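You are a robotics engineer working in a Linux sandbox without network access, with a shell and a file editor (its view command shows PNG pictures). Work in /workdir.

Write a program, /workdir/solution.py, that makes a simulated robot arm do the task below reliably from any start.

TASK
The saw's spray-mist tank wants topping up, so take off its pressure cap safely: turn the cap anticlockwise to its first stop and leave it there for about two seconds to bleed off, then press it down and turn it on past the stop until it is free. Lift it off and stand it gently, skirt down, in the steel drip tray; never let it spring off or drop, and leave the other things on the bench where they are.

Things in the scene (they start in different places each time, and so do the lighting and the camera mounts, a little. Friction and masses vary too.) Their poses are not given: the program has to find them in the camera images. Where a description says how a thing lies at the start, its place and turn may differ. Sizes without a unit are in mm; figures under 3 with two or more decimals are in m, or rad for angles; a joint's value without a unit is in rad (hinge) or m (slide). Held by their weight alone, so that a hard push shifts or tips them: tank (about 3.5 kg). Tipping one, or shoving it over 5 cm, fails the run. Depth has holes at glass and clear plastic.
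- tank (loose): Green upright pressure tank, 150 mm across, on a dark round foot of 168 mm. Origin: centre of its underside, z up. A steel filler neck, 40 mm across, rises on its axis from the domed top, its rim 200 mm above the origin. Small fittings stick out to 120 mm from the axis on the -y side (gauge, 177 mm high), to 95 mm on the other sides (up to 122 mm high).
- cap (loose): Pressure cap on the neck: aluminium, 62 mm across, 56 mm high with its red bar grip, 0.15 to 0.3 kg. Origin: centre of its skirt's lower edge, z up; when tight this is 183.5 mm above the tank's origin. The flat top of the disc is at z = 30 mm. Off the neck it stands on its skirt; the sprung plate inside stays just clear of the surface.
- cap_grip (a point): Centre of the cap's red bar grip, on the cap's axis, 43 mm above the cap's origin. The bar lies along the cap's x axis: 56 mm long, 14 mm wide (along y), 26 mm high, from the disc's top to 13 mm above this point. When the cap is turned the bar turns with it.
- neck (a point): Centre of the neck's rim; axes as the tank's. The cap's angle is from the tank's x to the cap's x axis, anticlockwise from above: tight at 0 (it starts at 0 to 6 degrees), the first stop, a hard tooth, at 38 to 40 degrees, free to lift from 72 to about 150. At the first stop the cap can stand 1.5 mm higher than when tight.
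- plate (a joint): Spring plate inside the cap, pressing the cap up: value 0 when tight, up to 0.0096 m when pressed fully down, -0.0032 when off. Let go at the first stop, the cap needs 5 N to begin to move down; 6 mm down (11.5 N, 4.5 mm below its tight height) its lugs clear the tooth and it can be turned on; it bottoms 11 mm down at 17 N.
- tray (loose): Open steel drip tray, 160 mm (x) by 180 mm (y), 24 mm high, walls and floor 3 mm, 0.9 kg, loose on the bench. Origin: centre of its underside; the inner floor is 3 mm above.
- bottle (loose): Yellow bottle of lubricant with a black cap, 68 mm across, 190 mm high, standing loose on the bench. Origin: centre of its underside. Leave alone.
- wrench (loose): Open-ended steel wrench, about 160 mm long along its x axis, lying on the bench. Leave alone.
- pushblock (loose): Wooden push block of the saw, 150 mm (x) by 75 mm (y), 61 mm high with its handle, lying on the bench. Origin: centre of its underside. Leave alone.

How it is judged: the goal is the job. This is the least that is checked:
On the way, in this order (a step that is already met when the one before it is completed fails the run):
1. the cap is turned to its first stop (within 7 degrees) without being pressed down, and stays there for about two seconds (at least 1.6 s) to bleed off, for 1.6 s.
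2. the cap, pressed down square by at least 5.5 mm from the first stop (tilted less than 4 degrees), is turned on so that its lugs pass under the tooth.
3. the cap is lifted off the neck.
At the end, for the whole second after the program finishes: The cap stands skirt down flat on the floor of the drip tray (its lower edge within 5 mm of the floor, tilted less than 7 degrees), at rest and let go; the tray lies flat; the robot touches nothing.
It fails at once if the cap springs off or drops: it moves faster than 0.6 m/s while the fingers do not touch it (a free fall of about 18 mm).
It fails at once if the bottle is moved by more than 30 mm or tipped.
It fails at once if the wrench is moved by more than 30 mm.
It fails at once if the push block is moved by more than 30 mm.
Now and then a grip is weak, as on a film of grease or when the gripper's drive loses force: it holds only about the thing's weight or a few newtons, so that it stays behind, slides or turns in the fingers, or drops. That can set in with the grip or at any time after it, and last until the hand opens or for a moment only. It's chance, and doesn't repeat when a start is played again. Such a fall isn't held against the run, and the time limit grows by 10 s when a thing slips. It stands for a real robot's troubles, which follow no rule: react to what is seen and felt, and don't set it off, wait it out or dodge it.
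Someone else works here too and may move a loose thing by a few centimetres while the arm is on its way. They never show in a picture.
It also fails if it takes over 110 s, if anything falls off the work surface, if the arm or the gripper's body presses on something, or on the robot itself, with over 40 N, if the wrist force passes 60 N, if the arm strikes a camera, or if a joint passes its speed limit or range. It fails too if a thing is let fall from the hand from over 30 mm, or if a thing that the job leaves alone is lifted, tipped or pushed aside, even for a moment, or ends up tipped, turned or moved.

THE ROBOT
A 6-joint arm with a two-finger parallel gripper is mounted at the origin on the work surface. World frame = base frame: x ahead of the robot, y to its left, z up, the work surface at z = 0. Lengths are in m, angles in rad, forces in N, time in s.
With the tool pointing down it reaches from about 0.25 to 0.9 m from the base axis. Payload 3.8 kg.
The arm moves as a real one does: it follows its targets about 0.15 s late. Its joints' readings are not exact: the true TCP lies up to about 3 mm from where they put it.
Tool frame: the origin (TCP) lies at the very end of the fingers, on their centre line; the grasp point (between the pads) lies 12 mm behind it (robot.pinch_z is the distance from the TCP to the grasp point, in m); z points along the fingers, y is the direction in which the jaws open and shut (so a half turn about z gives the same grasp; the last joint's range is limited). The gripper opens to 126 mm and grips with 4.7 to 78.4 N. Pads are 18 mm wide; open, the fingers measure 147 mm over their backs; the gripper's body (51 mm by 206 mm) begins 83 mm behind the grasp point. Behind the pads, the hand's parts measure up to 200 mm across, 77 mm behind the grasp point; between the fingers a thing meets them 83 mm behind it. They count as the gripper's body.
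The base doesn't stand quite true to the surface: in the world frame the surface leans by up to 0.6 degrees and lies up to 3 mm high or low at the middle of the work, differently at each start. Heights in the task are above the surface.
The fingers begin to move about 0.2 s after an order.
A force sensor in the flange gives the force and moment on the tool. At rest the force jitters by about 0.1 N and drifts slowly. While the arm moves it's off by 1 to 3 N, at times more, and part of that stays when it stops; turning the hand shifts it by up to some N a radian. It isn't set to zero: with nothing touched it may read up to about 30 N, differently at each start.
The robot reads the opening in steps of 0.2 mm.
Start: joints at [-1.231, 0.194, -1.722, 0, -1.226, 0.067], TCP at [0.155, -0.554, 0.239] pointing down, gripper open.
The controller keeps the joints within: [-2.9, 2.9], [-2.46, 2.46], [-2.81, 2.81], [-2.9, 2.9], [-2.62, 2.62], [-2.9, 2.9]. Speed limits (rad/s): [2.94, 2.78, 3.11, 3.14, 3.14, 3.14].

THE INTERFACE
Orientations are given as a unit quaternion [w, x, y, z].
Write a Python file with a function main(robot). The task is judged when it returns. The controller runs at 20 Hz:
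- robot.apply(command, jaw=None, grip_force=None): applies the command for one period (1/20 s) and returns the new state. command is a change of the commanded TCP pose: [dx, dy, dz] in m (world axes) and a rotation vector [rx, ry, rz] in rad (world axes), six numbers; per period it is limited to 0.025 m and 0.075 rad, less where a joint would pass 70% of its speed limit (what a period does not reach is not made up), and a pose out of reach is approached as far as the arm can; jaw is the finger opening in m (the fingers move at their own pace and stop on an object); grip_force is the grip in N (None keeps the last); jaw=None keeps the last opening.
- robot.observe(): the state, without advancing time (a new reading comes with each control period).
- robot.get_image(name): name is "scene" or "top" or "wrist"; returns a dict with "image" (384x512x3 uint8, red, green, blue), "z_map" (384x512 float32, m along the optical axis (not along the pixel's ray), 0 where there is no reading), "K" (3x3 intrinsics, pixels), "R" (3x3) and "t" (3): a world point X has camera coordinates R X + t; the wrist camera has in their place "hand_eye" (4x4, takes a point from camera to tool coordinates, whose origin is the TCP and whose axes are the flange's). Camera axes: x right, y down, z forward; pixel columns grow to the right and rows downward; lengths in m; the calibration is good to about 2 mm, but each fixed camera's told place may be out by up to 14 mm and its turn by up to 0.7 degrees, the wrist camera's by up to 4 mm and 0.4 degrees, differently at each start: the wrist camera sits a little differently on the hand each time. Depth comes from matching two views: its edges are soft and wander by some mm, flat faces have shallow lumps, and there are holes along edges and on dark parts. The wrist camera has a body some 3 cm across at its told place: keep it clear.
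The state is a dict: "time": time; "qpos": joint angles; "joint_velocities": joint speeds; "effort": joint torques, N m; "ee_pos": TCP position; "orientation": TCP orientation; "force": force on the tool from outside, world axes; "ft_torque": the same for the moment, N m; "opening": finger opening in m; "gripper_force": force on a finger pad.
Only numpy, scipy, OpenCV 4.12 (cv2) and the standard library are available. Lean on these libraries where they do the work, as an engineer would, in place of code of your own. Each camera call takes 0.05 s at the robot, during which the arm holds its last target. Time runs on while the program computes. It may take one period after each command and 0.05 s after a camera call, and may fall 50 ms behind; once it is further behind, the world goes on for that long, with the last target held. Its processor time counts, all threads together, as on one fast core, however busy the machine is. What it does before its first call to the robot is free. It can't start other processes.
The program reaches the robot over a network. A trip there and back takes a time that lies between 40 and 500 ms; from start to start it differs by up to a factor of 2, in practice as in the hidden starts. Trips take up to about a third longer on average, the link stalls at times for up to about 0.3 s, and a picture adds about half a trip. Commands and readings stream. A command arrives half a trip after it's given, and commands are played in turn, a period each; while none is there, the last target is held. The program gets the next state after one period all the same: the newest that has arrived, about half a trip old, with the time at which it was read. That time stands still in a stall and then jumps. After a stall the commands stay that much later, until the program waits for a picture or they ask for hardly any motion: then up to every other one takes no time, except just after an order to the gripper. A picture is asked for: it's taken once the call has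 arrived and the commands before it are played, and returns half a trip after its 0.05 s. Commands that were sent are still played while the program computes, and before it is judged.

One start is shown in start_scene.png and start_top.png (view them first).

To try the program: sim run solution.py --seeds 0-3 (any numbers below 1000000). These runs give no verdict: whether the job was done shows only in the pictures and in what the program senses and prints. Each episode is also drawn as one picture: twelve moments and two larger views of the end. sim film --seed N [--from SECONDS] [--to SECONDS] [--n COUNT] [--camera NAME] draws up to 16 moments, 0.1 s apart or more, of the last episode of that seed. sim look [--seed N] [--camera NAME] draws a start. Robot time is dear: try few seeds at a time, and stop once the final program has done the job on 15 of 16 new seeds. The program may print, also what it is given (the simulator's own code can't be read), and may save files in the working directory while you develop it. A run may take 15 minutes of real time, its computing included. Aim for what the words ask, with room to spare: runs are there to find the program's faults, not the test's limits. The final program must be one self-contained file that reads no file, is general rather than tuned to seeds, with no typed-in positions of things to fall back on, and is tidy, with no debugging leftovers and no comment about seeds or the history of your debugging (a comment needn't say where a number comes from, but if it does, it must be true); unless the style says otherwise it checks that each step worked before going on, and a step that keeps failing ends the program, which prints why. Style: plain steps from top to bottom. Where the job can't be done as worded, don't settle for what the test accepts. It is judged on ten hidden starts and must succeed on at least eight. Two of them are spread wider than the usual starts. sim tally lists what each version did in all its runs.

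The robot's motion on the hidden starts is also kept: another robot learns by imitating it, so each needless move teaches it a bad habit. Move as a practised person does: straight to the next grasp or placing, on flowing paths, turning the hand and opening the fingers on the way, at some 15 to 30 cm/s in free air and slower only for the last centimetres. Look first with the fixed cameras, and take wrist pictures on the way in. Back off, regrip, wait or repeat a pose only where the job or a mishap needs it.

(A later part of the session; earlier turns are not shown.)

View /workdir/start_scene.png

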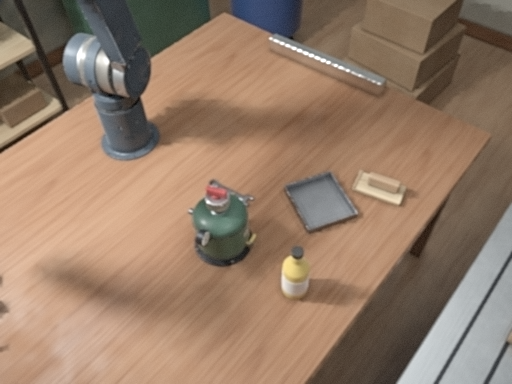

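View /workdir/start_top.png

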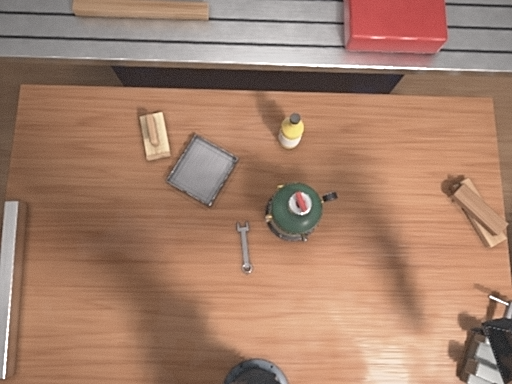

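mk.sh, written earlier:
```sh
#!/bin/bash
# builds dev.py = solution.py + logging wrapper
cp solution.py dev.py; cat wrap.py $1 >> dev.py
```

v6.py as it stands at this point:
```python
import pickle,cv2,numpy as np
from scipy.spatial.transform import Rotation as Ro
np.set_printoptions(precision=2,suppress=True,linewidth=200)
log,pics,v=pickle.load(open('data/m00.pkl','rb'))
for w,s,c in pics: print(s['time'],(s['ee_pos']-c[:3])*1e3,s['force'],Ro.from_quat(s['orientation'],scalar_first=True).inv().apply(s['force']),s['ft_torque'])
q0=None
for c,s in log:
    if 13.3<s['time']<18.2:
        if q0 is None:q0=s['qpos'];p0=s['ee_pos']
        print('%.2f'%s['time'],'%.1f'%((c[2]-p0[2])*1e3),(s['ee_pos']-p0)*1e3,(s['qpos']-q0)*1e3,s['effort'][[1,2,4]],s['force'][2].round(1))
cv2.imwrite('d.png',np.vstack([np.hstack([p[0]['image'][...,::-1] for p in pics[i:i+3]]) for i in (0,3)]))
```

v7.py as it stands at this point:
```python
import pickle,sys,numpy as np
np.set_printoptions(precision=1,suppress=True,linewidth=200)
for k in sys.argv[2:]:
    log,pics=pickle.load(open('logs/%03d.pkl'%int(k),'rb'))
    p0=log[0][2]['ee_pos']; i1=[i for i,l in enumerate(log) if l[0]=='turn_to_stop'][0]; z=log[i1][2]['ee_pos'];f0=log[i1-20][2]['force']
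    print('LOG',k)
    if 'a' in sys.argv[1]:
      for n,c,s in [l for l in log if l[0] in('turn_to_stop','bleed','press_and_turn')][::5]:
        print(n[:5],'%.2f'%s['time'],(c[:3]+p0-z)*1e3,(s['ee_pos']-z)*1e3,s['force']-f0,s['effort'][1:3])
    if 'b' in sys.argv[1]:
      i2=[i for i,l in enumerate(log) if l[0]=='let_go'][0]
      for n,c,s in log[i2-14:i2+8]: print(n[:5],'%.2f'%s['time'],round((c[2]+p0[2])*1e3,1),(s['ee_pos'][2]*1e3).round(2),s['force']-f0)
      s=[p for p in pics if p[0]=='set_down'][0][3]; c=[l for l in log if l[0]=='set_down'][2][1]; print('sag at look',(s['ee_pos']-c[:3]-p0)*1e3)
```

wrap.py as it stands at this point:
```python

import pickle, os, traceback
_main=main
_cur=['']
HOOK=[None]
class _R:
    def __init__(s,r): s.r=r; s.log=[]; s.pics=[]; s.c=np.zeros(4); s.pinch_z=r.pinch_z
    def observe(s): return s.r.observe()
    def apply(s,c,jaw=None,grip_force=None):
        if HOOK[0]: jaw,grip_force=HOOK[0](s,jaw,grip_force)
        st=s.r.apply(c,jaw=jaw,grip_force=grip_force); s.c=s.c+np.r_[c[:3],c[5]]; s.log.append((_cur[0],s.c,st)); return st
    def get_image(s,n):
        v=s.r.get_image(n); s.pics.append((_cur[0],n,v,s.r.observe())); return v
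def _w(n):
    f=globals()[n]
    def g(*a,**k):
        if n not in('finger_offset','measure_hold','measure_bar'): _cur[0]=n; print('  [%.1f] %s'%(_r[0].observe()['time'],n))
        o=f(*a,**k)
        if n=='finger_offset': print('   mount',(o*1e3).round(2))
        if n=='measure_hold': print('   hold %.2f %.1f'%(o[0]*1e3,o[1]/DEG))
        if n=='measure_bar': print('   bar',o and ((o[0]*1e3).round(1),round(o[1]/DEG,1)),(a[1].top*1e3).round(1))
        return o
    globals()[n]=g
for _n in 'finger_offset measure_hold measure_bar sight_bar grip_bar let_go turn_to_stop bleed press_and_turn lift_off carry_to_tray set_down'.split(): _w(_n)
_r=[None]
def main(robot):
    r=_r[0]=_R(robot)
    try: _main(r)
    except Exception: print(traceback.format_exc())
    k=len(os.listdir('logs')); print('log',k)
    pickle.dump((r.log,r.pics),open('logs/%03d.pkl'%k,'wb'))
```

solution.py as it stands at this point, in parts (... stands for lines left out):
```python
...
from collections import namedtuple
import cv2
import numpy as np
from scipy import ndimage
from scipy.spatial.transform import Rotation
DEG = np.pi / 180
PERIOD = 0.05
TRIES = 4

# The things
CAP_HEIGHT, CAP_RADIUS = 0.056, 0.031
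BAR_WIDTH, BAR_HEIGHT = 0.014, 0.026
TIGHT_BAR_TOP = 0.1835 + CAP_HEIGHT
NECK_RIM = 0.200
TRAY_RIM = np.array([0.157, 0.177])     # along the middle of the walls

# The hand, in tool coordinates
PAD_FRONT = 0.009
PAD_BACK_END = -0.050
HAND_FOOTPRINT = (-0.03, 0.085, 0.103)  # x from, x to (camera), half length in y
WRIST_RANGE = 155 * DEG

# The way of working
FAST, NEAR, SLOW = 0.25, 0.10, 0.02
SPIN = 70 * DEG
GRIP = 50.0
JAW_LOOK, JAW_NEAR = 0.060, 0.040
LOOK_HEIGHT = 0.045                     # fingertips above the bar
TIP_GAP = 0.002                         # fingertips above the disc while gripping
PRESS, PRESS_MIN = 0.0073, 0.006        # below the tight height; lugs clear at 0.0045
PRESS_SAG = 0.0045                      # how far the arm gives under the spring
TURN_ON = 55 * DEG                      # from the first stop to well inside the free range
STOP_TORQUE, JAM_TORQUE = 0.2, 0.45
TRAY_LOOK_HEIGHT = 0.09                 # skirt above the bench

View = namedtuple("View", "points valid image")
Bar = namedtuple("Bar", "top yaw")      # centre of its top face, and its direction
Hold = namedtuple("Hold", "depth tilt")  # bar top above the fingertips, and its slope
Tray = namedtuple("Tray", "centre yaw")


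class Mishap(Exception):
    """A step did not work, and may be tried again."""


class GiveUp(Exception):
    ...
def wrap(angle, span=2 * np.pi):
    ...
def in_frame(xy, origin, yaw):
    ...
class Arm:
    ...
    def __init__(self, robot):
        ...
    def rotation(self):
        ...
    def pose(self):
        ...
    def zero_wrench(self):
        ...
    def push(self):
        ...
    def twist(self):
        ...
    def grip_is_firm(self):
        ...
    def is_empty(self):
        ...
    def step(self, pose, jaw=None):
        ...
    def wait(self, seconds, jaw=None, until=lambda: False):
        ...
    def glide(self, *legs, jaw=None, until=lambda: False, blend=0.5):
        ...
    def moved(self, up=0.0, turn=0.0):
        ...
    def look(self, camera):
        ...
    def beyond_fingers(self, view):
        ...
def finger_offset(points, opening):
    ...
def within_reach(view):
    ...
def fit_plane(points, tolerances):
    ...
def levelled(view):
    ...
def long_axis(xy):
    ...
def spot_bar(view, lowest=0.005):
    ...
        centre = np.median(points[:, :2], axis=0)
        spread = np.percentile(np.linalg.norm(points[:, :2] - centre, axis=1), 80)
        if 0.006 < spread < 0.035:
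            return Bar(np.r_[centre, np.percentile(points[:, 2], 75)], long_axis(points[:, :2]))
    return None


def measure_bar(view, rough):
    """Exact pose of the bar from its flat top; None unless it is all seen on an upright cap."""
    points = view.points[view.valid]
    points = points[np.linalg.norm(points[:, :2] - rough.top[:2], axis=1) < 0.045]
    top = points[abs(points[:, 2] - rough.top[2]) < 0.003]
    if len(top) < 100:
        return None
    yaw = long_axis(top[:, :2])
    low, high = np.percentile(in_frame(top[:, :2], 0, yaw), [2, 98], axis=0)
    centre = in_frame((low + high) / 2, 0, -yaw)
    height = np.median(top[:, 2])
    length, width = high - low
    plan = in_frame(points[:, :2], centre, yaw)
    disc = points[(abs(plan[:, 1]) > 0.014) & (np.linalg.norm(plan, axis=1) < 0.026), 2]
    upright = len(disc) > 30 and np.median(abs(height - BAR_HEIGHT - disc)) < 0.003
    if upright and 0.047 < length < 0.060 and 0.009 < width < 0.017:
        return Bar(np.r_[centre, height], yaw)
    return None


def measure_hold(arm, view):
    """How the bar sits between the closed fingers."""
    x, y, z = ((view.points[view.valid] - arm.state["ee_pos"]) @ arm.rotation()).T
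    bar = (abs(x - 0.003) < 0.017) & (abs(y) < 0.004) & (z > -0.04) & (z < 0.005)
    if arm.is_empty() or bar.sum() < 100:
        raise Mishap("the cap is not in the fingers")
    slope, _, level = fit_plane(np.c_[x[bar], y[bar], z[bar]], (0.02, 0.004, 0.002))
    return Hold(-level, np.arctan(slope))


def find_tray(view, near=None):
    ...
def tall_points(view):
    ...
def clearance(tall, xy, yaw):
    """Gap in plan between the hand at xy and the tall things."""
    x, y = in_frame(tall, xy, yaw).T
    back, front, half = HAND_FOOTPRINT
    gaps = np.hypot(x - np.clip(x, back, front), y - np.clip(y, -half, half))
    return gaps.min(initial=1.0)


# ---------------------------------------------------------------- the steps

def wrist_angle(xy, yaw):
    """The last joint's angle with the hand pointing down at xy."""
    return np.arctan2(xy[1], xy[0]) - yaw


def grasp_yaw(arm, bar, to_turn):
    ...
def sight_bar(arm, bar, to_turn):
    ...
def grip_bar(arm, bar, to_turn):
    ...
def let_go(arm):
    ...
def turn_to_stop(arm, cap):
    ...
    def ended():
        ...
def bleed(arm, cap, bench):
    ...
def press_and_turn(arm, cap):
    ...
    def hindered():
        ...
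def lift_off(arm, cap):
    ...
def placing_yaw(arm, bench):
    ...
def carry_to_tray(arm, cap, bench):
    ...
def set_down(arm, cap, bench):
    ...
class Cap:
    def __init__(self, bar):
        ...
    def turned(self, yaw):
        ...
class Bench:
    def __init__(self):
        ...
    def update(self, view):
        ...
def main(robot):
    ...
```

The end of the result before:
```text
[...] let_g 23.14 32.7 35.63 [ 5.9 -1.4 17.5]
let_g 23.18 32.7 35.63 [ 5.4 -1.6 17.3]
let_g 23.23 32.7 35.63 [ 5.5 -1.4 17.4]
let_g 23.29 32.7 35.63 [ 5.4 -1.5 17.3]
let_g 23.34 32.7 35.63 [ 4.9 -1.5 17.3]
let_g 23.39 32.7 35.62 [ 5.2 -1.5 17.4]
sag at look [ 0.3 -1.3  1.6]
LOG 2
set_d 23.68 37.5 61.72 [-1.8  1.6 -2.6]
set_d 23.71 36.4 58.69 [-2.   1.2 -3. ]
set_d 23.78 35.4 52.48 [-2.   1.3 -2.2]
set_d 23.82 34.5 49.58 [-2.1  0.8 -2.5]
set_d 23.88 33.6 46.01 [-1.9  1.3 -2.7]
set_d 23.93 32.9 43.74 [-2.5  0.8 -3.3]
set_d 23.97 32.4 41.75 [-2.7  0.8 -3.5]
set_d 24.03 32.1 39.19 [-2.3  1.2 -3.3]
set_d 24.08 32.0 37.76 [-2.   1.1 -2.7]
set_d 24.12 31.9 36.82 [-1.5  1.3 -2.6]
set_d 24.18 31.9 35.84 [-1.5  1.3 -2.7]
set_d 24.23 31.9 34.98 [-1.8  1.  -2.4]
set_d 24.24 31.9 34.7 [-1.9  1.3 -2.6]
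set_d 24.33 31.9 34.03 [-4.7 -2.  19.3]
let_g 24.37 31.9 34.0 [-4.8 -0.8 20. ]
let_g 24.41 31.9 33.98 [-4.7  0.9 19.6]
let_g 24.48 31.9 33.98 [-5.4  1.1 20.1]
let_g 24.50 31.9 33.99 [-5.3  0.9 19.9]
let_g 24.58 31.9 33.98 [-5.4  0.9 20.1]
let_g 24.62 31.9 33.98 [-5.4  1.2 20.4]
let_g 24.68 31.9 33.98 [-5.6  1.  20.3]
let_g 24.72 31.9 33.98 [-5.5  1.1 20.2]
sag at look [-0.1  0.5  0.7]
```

```bash
cd /workdir; cat > v8.py <<'E'
import pickle,sys,numpy as np,cv2
from scipy.optimize import least_squares
from scipy.spatial.transform import Rotation as Ro
np.set_printoptions(precision=4,suppress=True,linewidth=200)
def load(k):
    if k=='m':
        log=pickle.load(open('data/m00.pkl','rb'))[0]; return [('',c[:3],s) for c,s in log]
    log=pickle.load(open('logs/%03d.pkl'%int(k),'rb'))[0]; p0=log[0][2]['ee_pos']
    return [(n,c[:3]+p0,s) for n,c,s in log]
L=sum([load(k) for k in '012'],[]);Q=np.array([l[2]['qpos'] for l in L]);P=np.array([l[2]['ee_pos'] for l in L])
a,b,c=Q[:,1],Q[:,1]-Q[:,2],Q[:,1]-Q[:,2]-Q[:,4]
A=np.c_[np.sin(a),np.cos(a),np.sin(b),np.cos(b),np.sin(c),np.cos(c),np.ones(len(a))]
r=np.hypot(P[:,0],P[:,1]);print(c[::300]);
B=A[:,[0,1,2,3,4,6]]
cr=np.linalg.lstsq(B,r,rcond=None)[0];cz=np.linalg.lstsq(B,P[:,2],rcond=None)[0];print(cr,cz,np.std(B@cr-r),np.std(B@cz-P[:,2]))
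def ik(p,q):
    def f(x):
        v=np.array([np.sin(x[0]),np.cos(x[0]),np.sin(x[1]),np.cos(x[1]),0,1]);return [v@cr-np.hypot(*p[:2]),v@cz-p[2]]
    x=least_squares(f,[q[1],q[1]-q[2]]).x;return np.array([x[0],x[0]-x[1],x[1]-np.pi])
o=[]
for k in sys.argv[1:]:
    l=load(k);t=np.array([x[2]['time'] for x in l]);q=np.array([x[2]['qpos'][[1,2,4]] for x in l]);qt=np.array([ik(x[1],x[2]['qpos']) for x in l]);E=np.array([x[2]['effort'][[1,2,4]] for x in l])
    p=np.array([x[2]['ee_pos'] for x in l]);i=np.argmin(abs(t-7));
    W=1900;im=np.full((560,W,3),255,'u1');X=((t-3)/(t[-1]-3)*(W-10)).astype(int)
    for v in range(-40,31,5):
        y=240-v*8;cv2.line(im,(0,y),(W,y),(225,)*3 if v else (120,)*3);cv2.putText(im,str(v),(0,y),0,.4,(0,0,0))
    for s in range(int(t[-1])+1):cv2.putText(im,str(s),(int((s-3)/(t[-1]-3)*(W-10)),555),0,.4,(0,0,0))
    rr=np.hypot(p[:,0],p[:,1])
    for j,(n,y,c,th) in enumerate([('q2',(q-q[i])[:,0]*1e3,(255,0,0),2),('q2t',(qt-q[i])[:,0]*1e3,(255,0,0),1),('q3',(q-q[i])[:,1]*1e3,(0,160,0),2),('q3t',(qt-q[i])[:,1]*1e3,(0,160,0),1),('q5',(q-q[i])[:,2]*1e3,(0,0,255),2),('q5t',(qt-q[i])[:,2]*1e3,(0,0,255),1),('E2/3',E[:,0]/3,(200,200,0),1),('E3/2',E[:,1]/2,(0,200,200),1),('r',(rr-rr[i])*1e3,(0,0,0),2),('z',(p-p[i])[:,2]*1e3,(200,0,200),1)]):
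        cv2.polylines(im,[np.c_[X,(240-y*8).clip(-5,565)].astype('i4')],False,c,th,cv2.LINE_AA);cv2.putText(im,n,(30,40+15*j),0,.45,c)
    o.append(im)
cv2.imwrite('d.png',np.vstack(o))
E
python3 v8.py m 0 1
```

View /workdir/d.png

```text
[3.1422 3.1376 3.143  3.1333 3.1411]
[ 0.4584 -0.0015  0.5146  0.      0.3473  0.0041] [ 0.      0.46   -0.0001  0.5157  0.0029 -0.0384] 1.0971380538455644e-05 1.0170903785146348e-05
```

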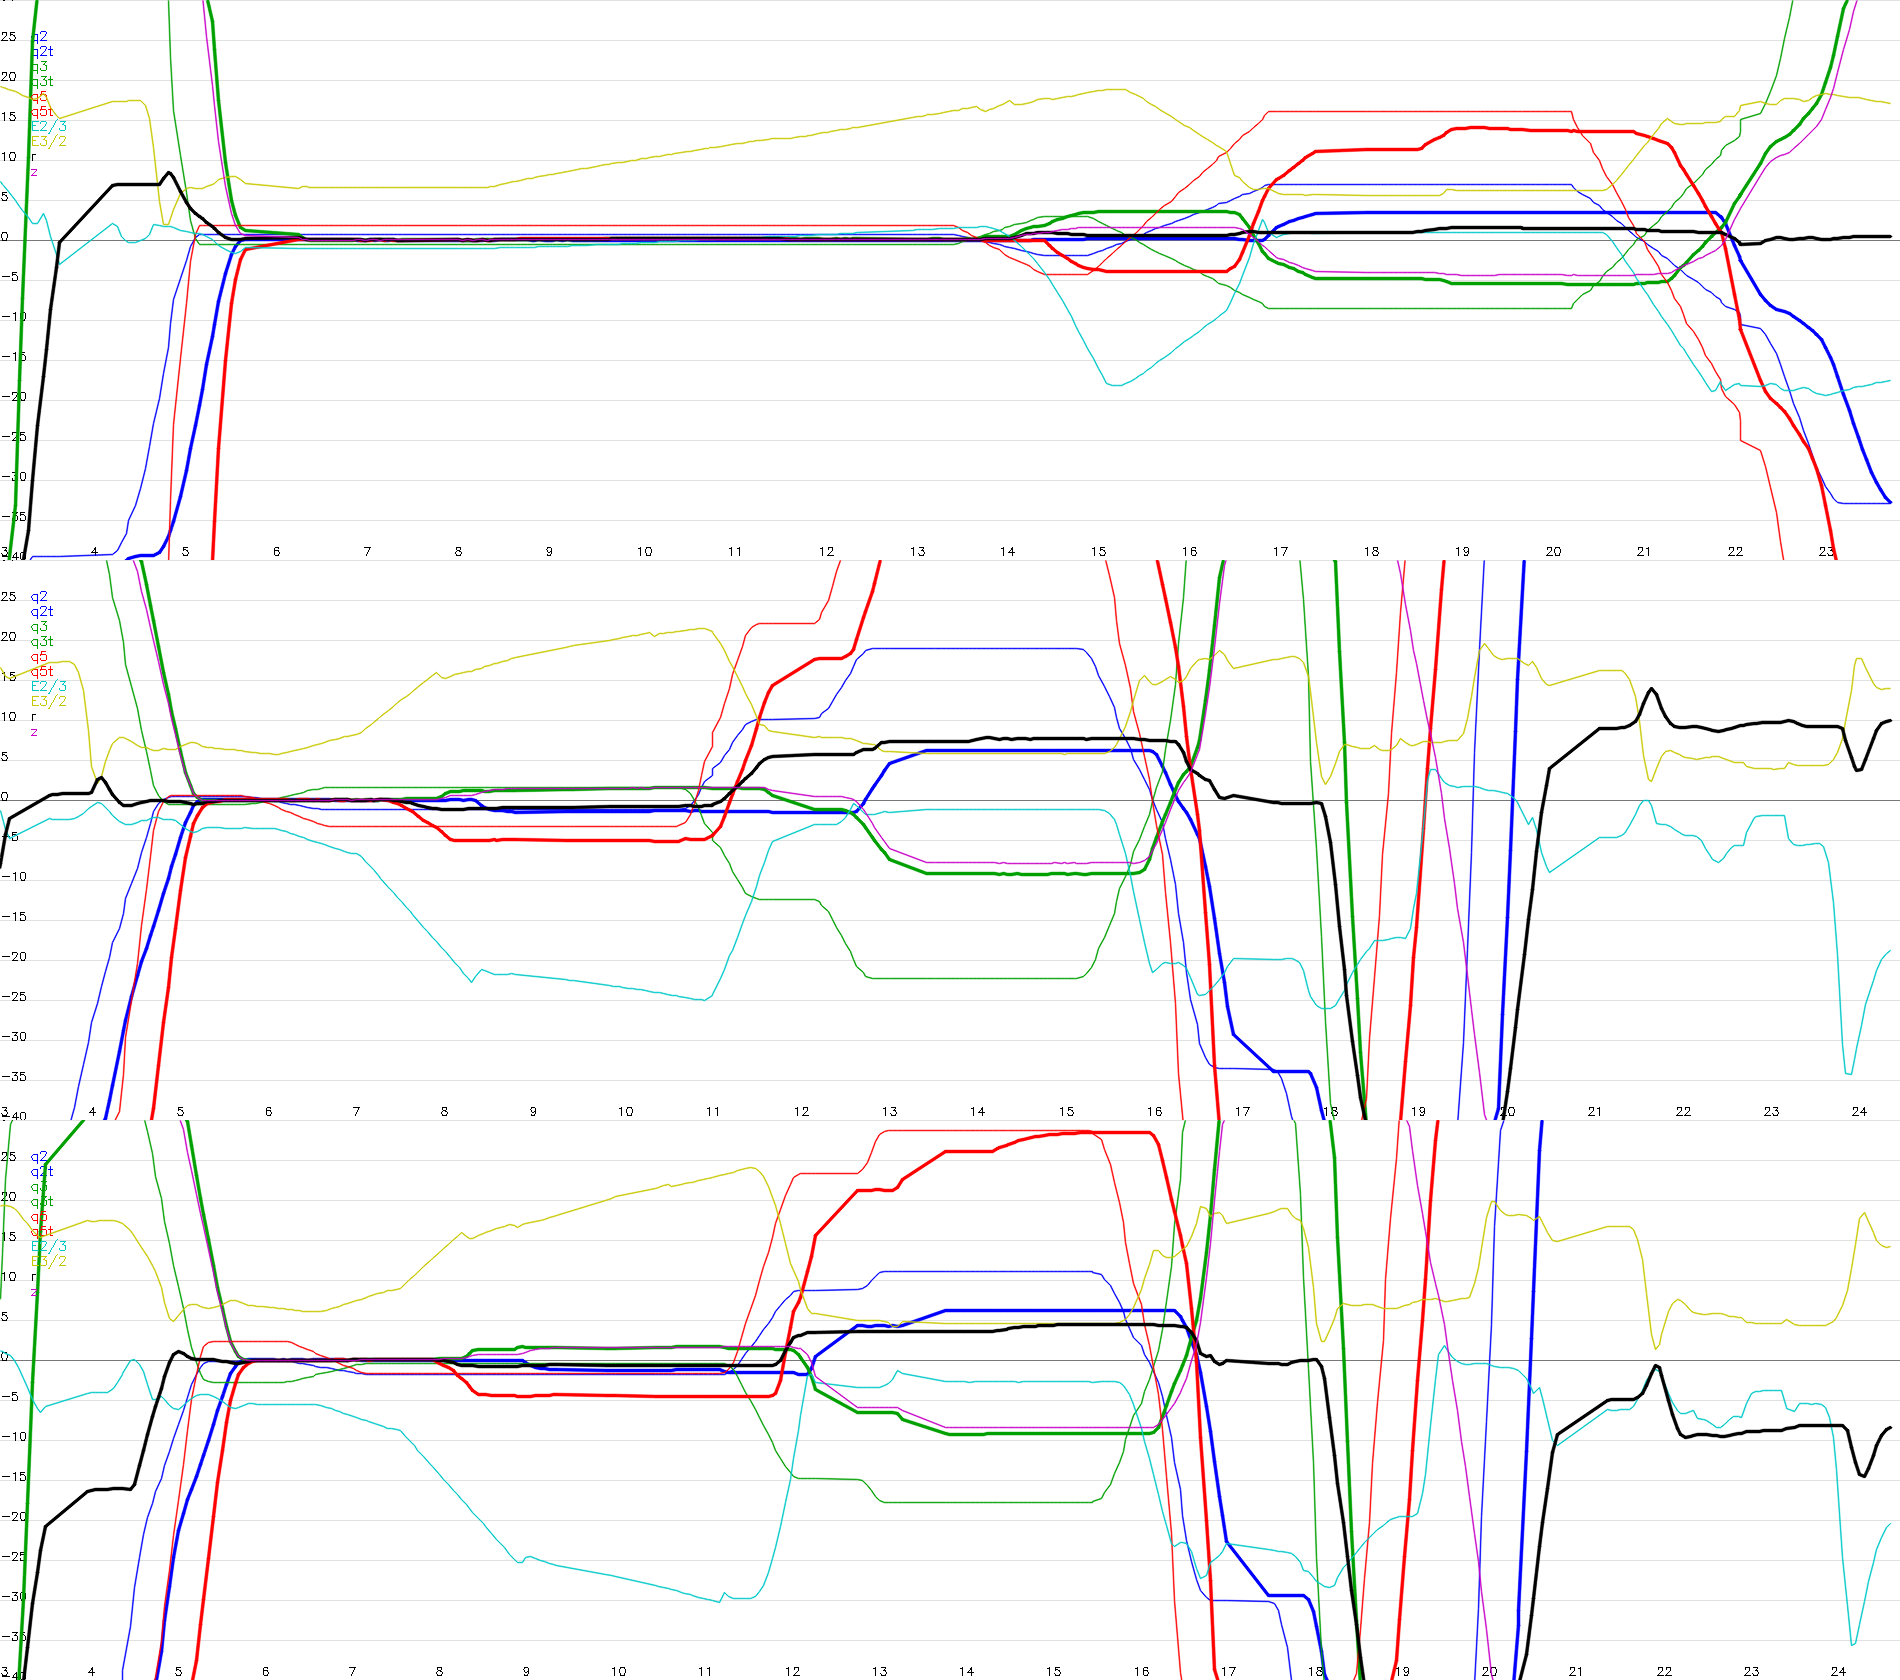

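```bash
cd /workdir; python3 - <<'E'
s=open('solution.py').read()
def rep(a,b):
    global s
    assert s.count(a)==1,a
    s=s.replace(a,b)
rep('''JAW_LOOK, JAW_NEAR = 0.060, 0.040
LOOK_HEIGHT = 0.045                     # fingertips above the bar
TIP_GAP = 0.002                         # fingertips above the disc while gripping
PRESS, PRESS_MIN = 0.0073, 0.006        # below the tight height; lugs clear at 0.0045
PRESS_SAG = 0.0045                      # how far the arm gives under the spring
TURN_ON = 55 * DEG                      # from the first stop to well inside the free range
STOP_TORQUE, JAM_TORQUE = 0.2, 0.45
''','''JAW_LOOK, JAW_NEAR, JAW_LOOSE = 0.060, 0.040, 0.019
LOOK_HEIGHT = 0.045                     # fingertips above the bar
TIP_GAP = 0.005                         # fingertips above the disc on taking hold
PRESS, PRESS_MIN = 0.0075, 0.006        # below the tight height; lugs clear at 0.0045
PRESS_SAG = 0.003                       # how far the arm gives under the spring
TURN_ON = 50 * DEG                      # from the first stop to well inside the free range
STOP_TORQUE, JAM_TORQUE = 0.23, 0.45
SLIP = 0.0015                           # a slide in the fingers that calls for a new grip
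''')
rep('''TIGHT_BAR_TOP = 0.1835 + CAP_HEIGHT
''','''TIGHT_BAR_TOP = 0.1835 + CAP_HEIGHT
FREE_RISE = 0.0032                      # a free cap on the neck, above its tight height
''')
rep('''Bar = namedtuple("Bar", "top yaw")      # centre of its top face, and its direction
Hold = namedtuple("Hold", "depth tilt")  # bar top above the fingertips, and its slope
Tray = namedtuple("Tray", "centre yaw")
''','''Bar = namedtuple("Bar", "top yaw tilt", defaults=[0.0])  # top: centre of its top face
Hold = namedtuple("Hold", "depth tilt")                  # depth: bar top above the fingertips
Tray = namedtuple("Tray", "centre yaw")
''')
a=s.index('def measure_bar'); b=s.index('def measure_hold')
s=s[:a]+'''def measure_bar(view, rough):
    """Exact pose of the bar, from a close view; None unless all its top is seen above the disc."""
    points = view.points[view.valid] - rough.top
    points = points[np.linalg.norm(points[:, :2], axis=1) < 0.045]
    across = in_frame(points[:, :2], 0, rough.yaw)[:, 1]
    ring = points[(abs(across) > 0.014) & (np.linalg.norm(points[:, :2], axis=1) < 0.025)
                  & (abs(points[:, 2] + BAR_HEIGHT) < 0.02)]
    if len(ring) < 50:
        return None
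    a, b, c = fit_plane(ring, (0.02, 0.008, 0.004, 0.002))
    level = Rotation.align_vectors([[0, 0, 1]], [[-a, -b, 1]])[0]
    points = level.apply(points - [0, 0, c])
    top = points[abs(points[:, 2] - BAR_HEIGHT) < 0.003]
    if len(top) < 100 or level.magnitude() > 30 * DEG:
        return None
    yaw = long_axis(top[:, :2])
    low, high = np.percentile(in_frame(top[:, :2], 0, yaw), [2, 98], axis=0)
    length, width = high - low
    if not (0.047 < length < 0.060 and 0.009 < width < 0.017):
        return None
    centre = np.r_[in_frame((low + high) / 2, 0, -yaw), np.median(top[:, 2])]
    return Bar(level.inv().apply(centre) + [0, 0, c] + rough.top, yaw, level.magnitude())


'''+s[b:]
a=s.index('# ---------------------------------------------------------------- the steps')
s=s[:a]+'''# ---------------------------------------------------------------- what is known

class Bench:
    """The tray and the tall things, as the top camera has shown them."""

    def __init__(self, view):
        self.tray, self.tall = find_tray(view), tall_points(view)

    def update(self, view):
        self.tray = find_tray(view, near=self.tray.centre) or self.tray
        self.tall = np.vstack([self.tall, tall_points(view)])


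class Cap:
    """How far the work on the cap has come."""

    def __init__(self, bar):
        self.bar = bar                  # as last measured
        self.tight = bar.top[2]         # height of the bar's top at the start
        self.start_yaw = bar.yaw
        self.stop = None                # turn from the start at which the tooth was felt
        self.hold = None                # how it sits in the fingers

    def turned(self, yaw):
        return wrap(yaw - self.start_yaw - 70 * DEG, np.pi) + 70 * DEG


# ---------------------------------------------------------------- taking hold

def wrist_angle(xy, yaw):
    """The last joint's angle with the hand pointing down at xy."""
    return np.arctan2(xy[1], xy[0]) - yaw


def grasp_yaw(arm, bar, to_turn):
    """Of the two ways to take the bar, the nearer that leaves room to turn it."""
    options = [yaw for yaw in wrap(bar.yaw) + np.pi * np.arange(-2, 3)
               if to_turn - WRIST_RANGE < wrist_angle(bar.top, yaw) < WRIST_RANGE]
    return min(options, key=lambda yaw: abs(yaw - arm.target[3]))


def sight_bar(arm, bar, to_turn=0.0, height=LOOK_HEIGHT):
    """Fly to above the bar and measure it there, following it if it has been moved."""
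    for _ in range(TRIES):
        above = np.r_[bar.top + [0, 0, height], grasp_yaw(arm, bar, to_turn)]
        arm.glide((above, FAST), jaw=JAW_LOOK, blend=0.7)
        view = arm.beyond_fingers(arm.look("wrist"))
        rough = spot_bar(view)
        if rough is None:
            height += 0.05
            continue
        exact = measure_bar(view, rough)
        if exact:
            yaw = grasp_yaw(arm, exact, to_turn)
            if abs(yaw - arm.target[3]) < 30 * DEG:
                return exact._replace(yaw=yaw)
        bar = exact or rough
    raise GiveUp("the wrist camera finds no cap standing with its bar up")


def straddle(arm, cap):
    """Come down with the open fingers on either side of the bar."""
    depth = BAR_HEIGHT - TIP_GAP - JAW_NEAR / 2 * np.tan(cap.bar.tilt)
    goal = np.r_[arm.target[:3] + cap.bar.top - arm.pose()[:3] - [0, 0, depth], cap.bar.yaw]
    arm.zero_wrench()
    if arm.glide((goal + [0, 0, BAR_HEIGHT + 0.008, 0], NEAR), (goal, NEAR / 2),
                 jaw=JAW_NEAR, until=lambda: arm.push() > 10, blend=0.4):
        raise Mishap("the fingers met something on the way down")


def close_on_bar(arm, cap):
    arm.wait(1.5, jaw=0.0, until=arm.grip_is_firm)
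    if not arm.grip_is_firm():
        raise Mishap("the fingers did not close firmly on the bar")
    cap.hold = Hold(cap.bar.top[2] - arm.pose()[2], 0.0)


def check_hold(arm, cap, when):
    """See that the bar still sits in the fingers as it did."""
    before, cap.hold = cap.hold, measure_hold(arm, arm.look("wrist"))
    if (abs(cap.hold.depth - before.depth) > SLIP or abs(cap.hold.tilt) > 3 * DEG
            or not arm.grip_is_firm()):
        raise Mishap(f"the bar slipped {when}")


def open_fingers(arm, jaw):
    if not arm.wait(2.0, jaw=jaw, until=lambda: arm.state["opening"] > min(jaw - 0.002, 0.025)):
        raise GiveUp("the fingers do not open")


def regrip_on_neck(arm, cap, bench):
    """Leave the cap at rest on the neck, look at it afresh and come down on it again."""
    view = arm.look("wrist")
    if BAR_WIDTH / 2 < arm.state["opening"] and arm.state["gripper_force"] > 0:
        try:
            above_tight = arm.pose()[2] + measure_hold(arm, view).depth - cap.tight
        except Mishap:
            above_tight = 0.0
        if above_tight < -0.001:
            arm.glide((arm.moved(up=PRESS_SAG - above_tight), SLOW / 2),
                      until=lambda: arm.push() < 0)
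        elif above_tight > FREE_RISE:
            arm.glide((arm.moved(up=FREE_RISE - above_tight), SLOW), until=lambda: arm.push() > 4)
        arm.wait(0.3)
    open_fingers(arm, JAW_LOOK)
    here = cap.bar._replace(yaw=arm.target[3])
    to_turn = max(105 * DEG - cap.turned(here.yaw), TURN_ON + 5 * DEG)
    cap.bar = sight_bar(arm, here, to_turn)
    if abs(cap.bar.top[2] - cap.tight) > 0.025:
        raise GiveUp("the cap is no longer on the neck")
    straddle(arm, cap)


# ---------------------------------------------------------------- the steps

def turn_to_stop(arm, cap, bench):
    """Turn the cap until the tooth is felt: briskly as far as it is sure to go, then slowly."""
    close_on_bar(arm, cap)
    turned = cap.turned(arm.target[3])
    near_stop = arm.moved(turn=max(30 * DEG - turned, 0))
    past_stop = arm.moved(turn=max(46 * DEG - turned, 6 * DEG))

    def ended():
        return arm.twist() > STOP_TORQUE or not arm.grip_is_firm()

    if not (arm.glide((near_stop, SLOW, 35 * DEG), (past_stop, SLOW, 5 * DEG),
                      until=ended, blend=0.3) or arm.wait(0.6, until=ended)):
        raise Mishap("the first stop was not felt")
    if not arm.grip_is_firm():
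        raise Mishap("the bar turned in the fingers")
    yaw = arm.pose()[3]
    cap.stop = cap.turned(yaw)
    if cap.stop < 30 * DEG:
        raise Mishap("the cap stuck short of its first stop")
    arm.step(np.r_[arm.target[:3], yaw - 0.5 * DEG])
    print(f"first stop felt after {cap.stop / DEG:.0f} degrees")


def bleed_off(arm, cap, bench):
    """Ease the fingers, so that the cap stands free at its stop, and leave it for two seconds."""
    open_fingers(arm, JAW_LOOSE)
    start = arm.state["time"]
    # Sinking a little keeps the joints' friction taken up in the direction of the press.
    arm.glide((arm.moved(up=-0.001), SLOW), blend=0.1)
    bench.update(levelled(arm.look("top")))
    depth = measure_hold(arm, arm.look("wrist")).depth
    cap.bar.top[2] = arm.pose()[2] + depth
    if cap.bar.top[2] < cap.tight - 0.001:
        raise GiveUp("the cap is stuck down at its first stop")
    arm.zero_wrench()
    # Closing the fingers again takes the rest of the two seconds.
    while arm.state["time"] < start + 1.5:
        arm.wait(PERIOD)
    print(f"bled off, {(cap.bar.top[2] - cap.tight) * 1000:.1f} mm above its tight height")


def press_down(arm, cap):
    """Press the cap until its lugs are below the tooth."""
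    travel = cap.bar.top[2] - cap.tight + PRESS + PRESS_SAG
    for _ in range(TRIES):
        arm.glide((arm.moved(up=-travel), SLOW), until=lambda: arm.push() > 30, blend=0.3)
        check_hold(arm, cap, "while it was pressed")
        pressed = cap.tight - arm.pose()[2] - cap.hold.depth
        if pressed > PRESS_MIN:
            print(f"pressed {pressed * 1000:.1f} mm below its tight height with {arm.push():.0f} N")
            return
        if arm.push() > 25:
            break
        travel = 1.2 * (PRESS - pressed)
    raise Mishap("the cap does not go down")


def free_cap(arm, cap, bench):
    """Press the cap, turn it on past the stop, and raise it a little to see that it comes."""
    close_on_bar(arm, cap)
    to_turn = cap.stop + TURN_ON - cap.turned(arm.target[3])
    if to_turn > 5 * DEG:
        press_down(arm, cap)
        if arm.glide((arm.moved(turn=to_turn), SLOW, 45 * DEG), blend=0.4,
                     until=lambda: arm.twist() > JAM_TORQUE or not arm.grip_is_firm()):
            if not arm.grip_is_firm():
                raise Mishap("the bar turned in the fingers")
            if cap.turned(arm.pose()[3]) < cap.stop + 15 * DEG:
                cap.stop = cap.turned(arm.target[3])
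            raise Mishap("the cap jammed at the tooth")

    raised = arm.moved()
    raised[2] = cap.tight + FREE_RISE + 0.007 - cap.hold.depth
    arm.glide((raised, SLOW), until=lambda: arm.push() < -15, blend=0.3)
    check_hold(arm, cap, "as it was lifted")
    if arm.push() < -15:
        cap.stop = cap.turned(arm.target[3])
        arm.glide((arm.moved(up=cap.tight - arm.pose()[2] - cap.hold.depth), SLOW))
        raise Mishap("the cap is still caught on the neck")
    print("turned free and raised")


def placing_yaw(arm, bench):
    """The least turn of the hand that keeps it clear of tall things over the tray."""
    xy = bench.tray.centre
    options = [yaw for yaw in arm.target[3] + np.arange(-180, 181, 10) * DEG
               if abs(wrist_angle(xy, yaw)) < WRIST_RANGE]
    return max(options, key=lambda yaw: min(clearance(bench.tall, xy, yaw), 0.06)
               - 0.005 * abs(yaw - arm.target[3]))


def carry_to_tray(arm, cap, bench):
    """Lift the cap clear and cross to above the tray, sinking once the tall things are passed."""
    skirt_drop = CAP_HEIGHT - cap.hold.depth
    goal = np.r_[bench.tray.centre, TRAY_LOOK_HEIGHT + skirt_drop, placing_yaw(arm, bench)]
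    line = np.linspace(arm.target, goal, 30)
    over_tall = [pose for pose in line
                 if (np.linalg.norm(bench.tall - pose[:2], axis=1) < CAP_RADIUS + 0.05).any()]
    cruise = NECK_RIM + 0.04 + skirt_drop if over_tall else goal[2]
    legs = [(np.r_[pose[:2], cruise, pose[3]], speed)
            for pose, speed in zip([arm.target] + over_tall[-1:], (NEAR, FAST))]
    if arm.glide(*legs, (goal, FAST), until=arm.is_empty, blend=0.6):
        raise Mishap("the cap fell on the way to the tray")


def set_down(arm, cap, bench):
    """Find the tray's floor from close by, and lower the cap until it is felt to stand."""
    view = arm.look("wrist")
    hold = measure_hold(arm, view)
    skirt = (arm.pose()[2] + hold.depth - CAP_HEIGHT * np.cos(hold.tilt)
             - CAP_RADIUS * abs(np.sin(hold.tilt)))
    view = view._replace(valid=view.valid & (view.points[..., 2] < skirt - 0.03))
    tray = find_tray(levelled(view), near=bench.tray.centre)
    if tray is None:
        raise GiveUp("the tray is no longer where it was seen")
    bench.tray = tray
    points = view.points[view.valid]
    floor = points[(abs(in_frame(points[:, :2], *tray)) < TRAY_RIM / 2 - 0.015).all(axis=1)]
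    floor_z = fit_plane(floor, (0.005, 0.002)) @ np.r_[tray.centre, 1]

    goal = np.r_[tray.centre, arm.target[2] - skirt + floor_z, placing_yaw(arm, bench)]
    arm.zero_wrench()
    arm.glide((goal + [0, 0, 0.04, 0], 1.5 * NEAR), (goal + [0, 0, 0.008, 0], NEAR),
              (goal, 0.75 * SLOW), until=lambda: arm.is_empty() or arm.push() > 6, blend=0.4)
    for _ in range(2 * TRIES):
        arm.wait(0.7, until=lambda: arm.push() > 2 or arm.is_empty())
        if arm.is_empty():
            raise Mishap("the cap fell over the tray")
        if arm.push() > 2:
            print(f"set down with {arm.push():.0f} N")
            return floor_z
        arm.glide((arm.moved(up=-0.001), SLOW), blend=0.15)
    raise Mishap("the tray's floor was not felt")


def stands_in_tray(bar, view, bench):
    """Whether the cap under this bar is flat on the tray's floor."""
    plan = abs(in_frame(bar.top[:2], *bench.tray))
    points = view.points[view.valid]
    around = points[abs(np.linalg.norm(points[:, :2] - bar.top[:2], axis=1) - 0.06) < 0.02, 2]
    return ((plan < TRAY_RIM / 2 - CAP_RADIUS + 0.005).all() and bar.tilt < 5 * DEG
            and abs(bar.top[2] - CAP_HEIGHT - np.median(around)) < 0.004)


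def stand_in_tray(arm, cap, bench):
    """Carry the cap over, set it down, let go and see that it stands."""
    carry_to_tray(arm, cap, bench)
    set_down(arm, cap, bench)
    open_fingers(arm, JAW_LOOK)
    arm.glide((arm.moved(up=BAR_HEIGHT + LOOK_HEIGHT), 1.5 * NEAR))
    view = arm.beyond_fingers(arm.look("wrist"))
    rough = spot_bar(view)
    bar = rough and measure_bar(view, rough)
    if not (bar and stands_in_tray(bar, view, bench)):
        raise Mishap("the cap is not seen standing flat in the tray")


def pick_up_again(arm, cap, bench):
    pass


def persist(step, recover, *work):
    """Do a step; after a mishap, recover and try it again."""
    for attempt in range(TRIES):
        try:
            if attempt:
                recover(*work)
            return step(*work)
        except Mishap as mishap:
            print(f"mishap: {mishap}")
    raise GiveUp(f"{step.__name__} failed {TRIES} times")


def take_cap_off(arm):
    view = levelled(arm.look("top"))
    bench, rough = Bench(view), spot_bar(view, lowest=NECK_RIM)
    if rough is None or bench.tray is None:
        raise GiveUp("the top camera does not show both the cap and the tray")
    rough.top[2] = TIGHT_BAR_TOP
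    cap = Cap(sight_bar(arm, rough, to_turn=105 * DEG))

    work = arm, cap, bench
    straddle(arm, cap)
    persist(turn_to_stop, regrip_on_neck, *work)
    bleed_off(*work)
    persist(free_cap, regrip_on_neck, *work)
    persist(stand_in_tray, pick_up_again, *work)


def main(robot):
    try:
        take_cap_off(Arm(robot))
        print("done: the cap stands in the tray")
    except (GiveUp, Mishap) as reason:
        print(f"stopped: {reason}")
'''
open('solution.py','w').write(s)
E
sed -i "s/^for _n in .*/for _n in 'finger_offset measure_hold measure_bar sight_bar straddle regrip_on_neck turn_to_stop bleed_off free_cap carry_to_tray set_down open_fingers'.split(): _w(_n)/; s/round(o\[1\]\/DEG,1))/round(float(o[1]\/DEG),1),round(float(o[2]\/DEG),1))/" wrap.py
sed -i "s/'grip_bar'/'straddle'/; s/('grip\/2'/('r mm',(np.hypot(P[:,0],P[:,1])-np.hypot(*P[i1,:2]))*1e3,(130,130,130)),('grip\/2'/" pl.py
./mk.sh; sim run dev.py --seeds 3-5; python3 pl.py 3 4 5
```

View /workdir/d.png

```text
seed 3: ran (32.83 s, 0.37 s of it while the program computed)
  peaks (forces smoothed over 0.04 s; joint_speed as a share of its limit): {'wrist_N': 15.1, 'joint_speed': 0.25}; upsets: ['tray was moved 25 mm at 26.2 s']
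  printed:
      [0.5] sight_bar
       mount [0.33 1.56 0.37]
       bar (array([ 518.2, -265.8,  237.8]), -170.7, 1.0) [ 518.8 -266.   238. ]
      [3.5] straddle
      [5.0] turn_to_stop
    first stop felt after 37 degrees
      [8.5] bleed_off
      [8.5] open_fingers
       hold 23.28 -0.3
    bled off, 1.4 mm above its tight height
      [10.6] free_cap
       hold 27.10 -0.3
    mishap: the bar slipped while it was pressed
      [12.5] regrip_on_neck
       hold 27.11 -0.3
      [14.6] open_fingers
      [15.2] sight_bar
       bar (array([ 517.4, -265.2,  238.8]), 45.5, 0.6) [ 518.4 -264.9  239.1]
      [16.7] straddle
      [18.1] free_cap
       hold 20.31 -0.3
    pressed 9.0 mm below its tight height with 15 N
       hold 20.30 -0.4
    turned free and raised
      [23.5] carry_to_tray
      [26.9] set_down
       hold 20.30 -0.3
    set down with 4 N
      [29.4] open_fingers
       bar (array([494.2, 330.2,  58.5]), 96.3, 0.6) [494.4 331.3  58.9]
    done: the cap stands in the tray
    log 5
seed 4: ran (29.24 s, 0.41 s of it while the program computed)
  peaks (forces smoothed over 0.04 s; joint_speed as a share of its limit): {'wrist_N': 14.15, 'joint_speed': 0.24}
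  printed:
      [0.6] sight_bar
       mount [1.18 1.55 3.15]
       bar (array([489.7, 237.5, 243.3]), 148.8, 0.8) [489.5 236.4 243.6]
      [5.6] straddle
      [7.0] turn_to_stop
    first stop felt after 37 degrees
      [10.9] bleed_off
      [10.9] open_fingers
       hold 23.01 0.2
    bled off, 0.6 mm above its tight height
      [13.3] free_cap
       hold 23.59 0.5
    pressed 7.5 mm below its tight height with 13 N
       hold 23.58 0.2
    turned free and raised
      [19.3] carry_to_tray
      [22.3] set_down
       hold 23.51 -0.0
    set down with 6 N
      [25.3] open_fingers
       bar (array([ 626.8, -221. ,   62.9]), 56.0, 0.7) [ 627.1 -220.6   63.2]
    done: the cap stands in the tray
    log 3
seed 5: ran (33.95 s, 0.37 s of it while the program computed)
  peaks (forces smoothed over 0.04 s; joint_speed as a share of its limit): {'wrist_N': 14.16, 'joint_speed': 0.25}
  printed:
      [0.5] sight_bar
       mount [3.36 2.67 1.77]
       bar (array([ 517. , -362.2,  236.5]), 165.3, 0.8) [ 517.9 -362.6  236.9]
      [3.4] straddle
      [4.9] turn_to_stop
    mishap: the first stop was not felt
      [10.5] regrip_on_neck
       hold 20.81 -0.3
      [11.4] open_fingers
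      [12.0] sight_bar
       bar (array([ 516.5, -361.9,  237.3]), -151.6, 0.5) [ 517.4 -361.7  237.6]
      [13.6] straddle
      [15.0] turn_to_stop
    first stop felt after 45 degrees
      [16.7] bleed_off
      [16.7] open_fingers
       hold 21.98 -0.2
    bled off, 1.1 mm above its tight height
      [18.8] free_cap
       hold 21.98 -0.2
    pressed 8.8 mm below its tight height with 14 N
       hold 21.95 -0.2
    turned free and raised
      [24.3] carry_to_tray
      [27.8] set_down
       hold 21.96 -0.4
    set down with 6 N
      [30.3] open_fingers
       bar (array([525.2, 190.3,  60.3]), 80.8, 0.5) [525.5 191.3  60.6]
    done: the cap stands in the tray
    log 4
seed 3 drawn, picture: /workdir/pics/film_22_3.png
seed 4 drawn, picture: /workdir/pics/film_22_4.png
seed 5 drawn, picture: /workdir/pics/film_22_5.png
3 run
```

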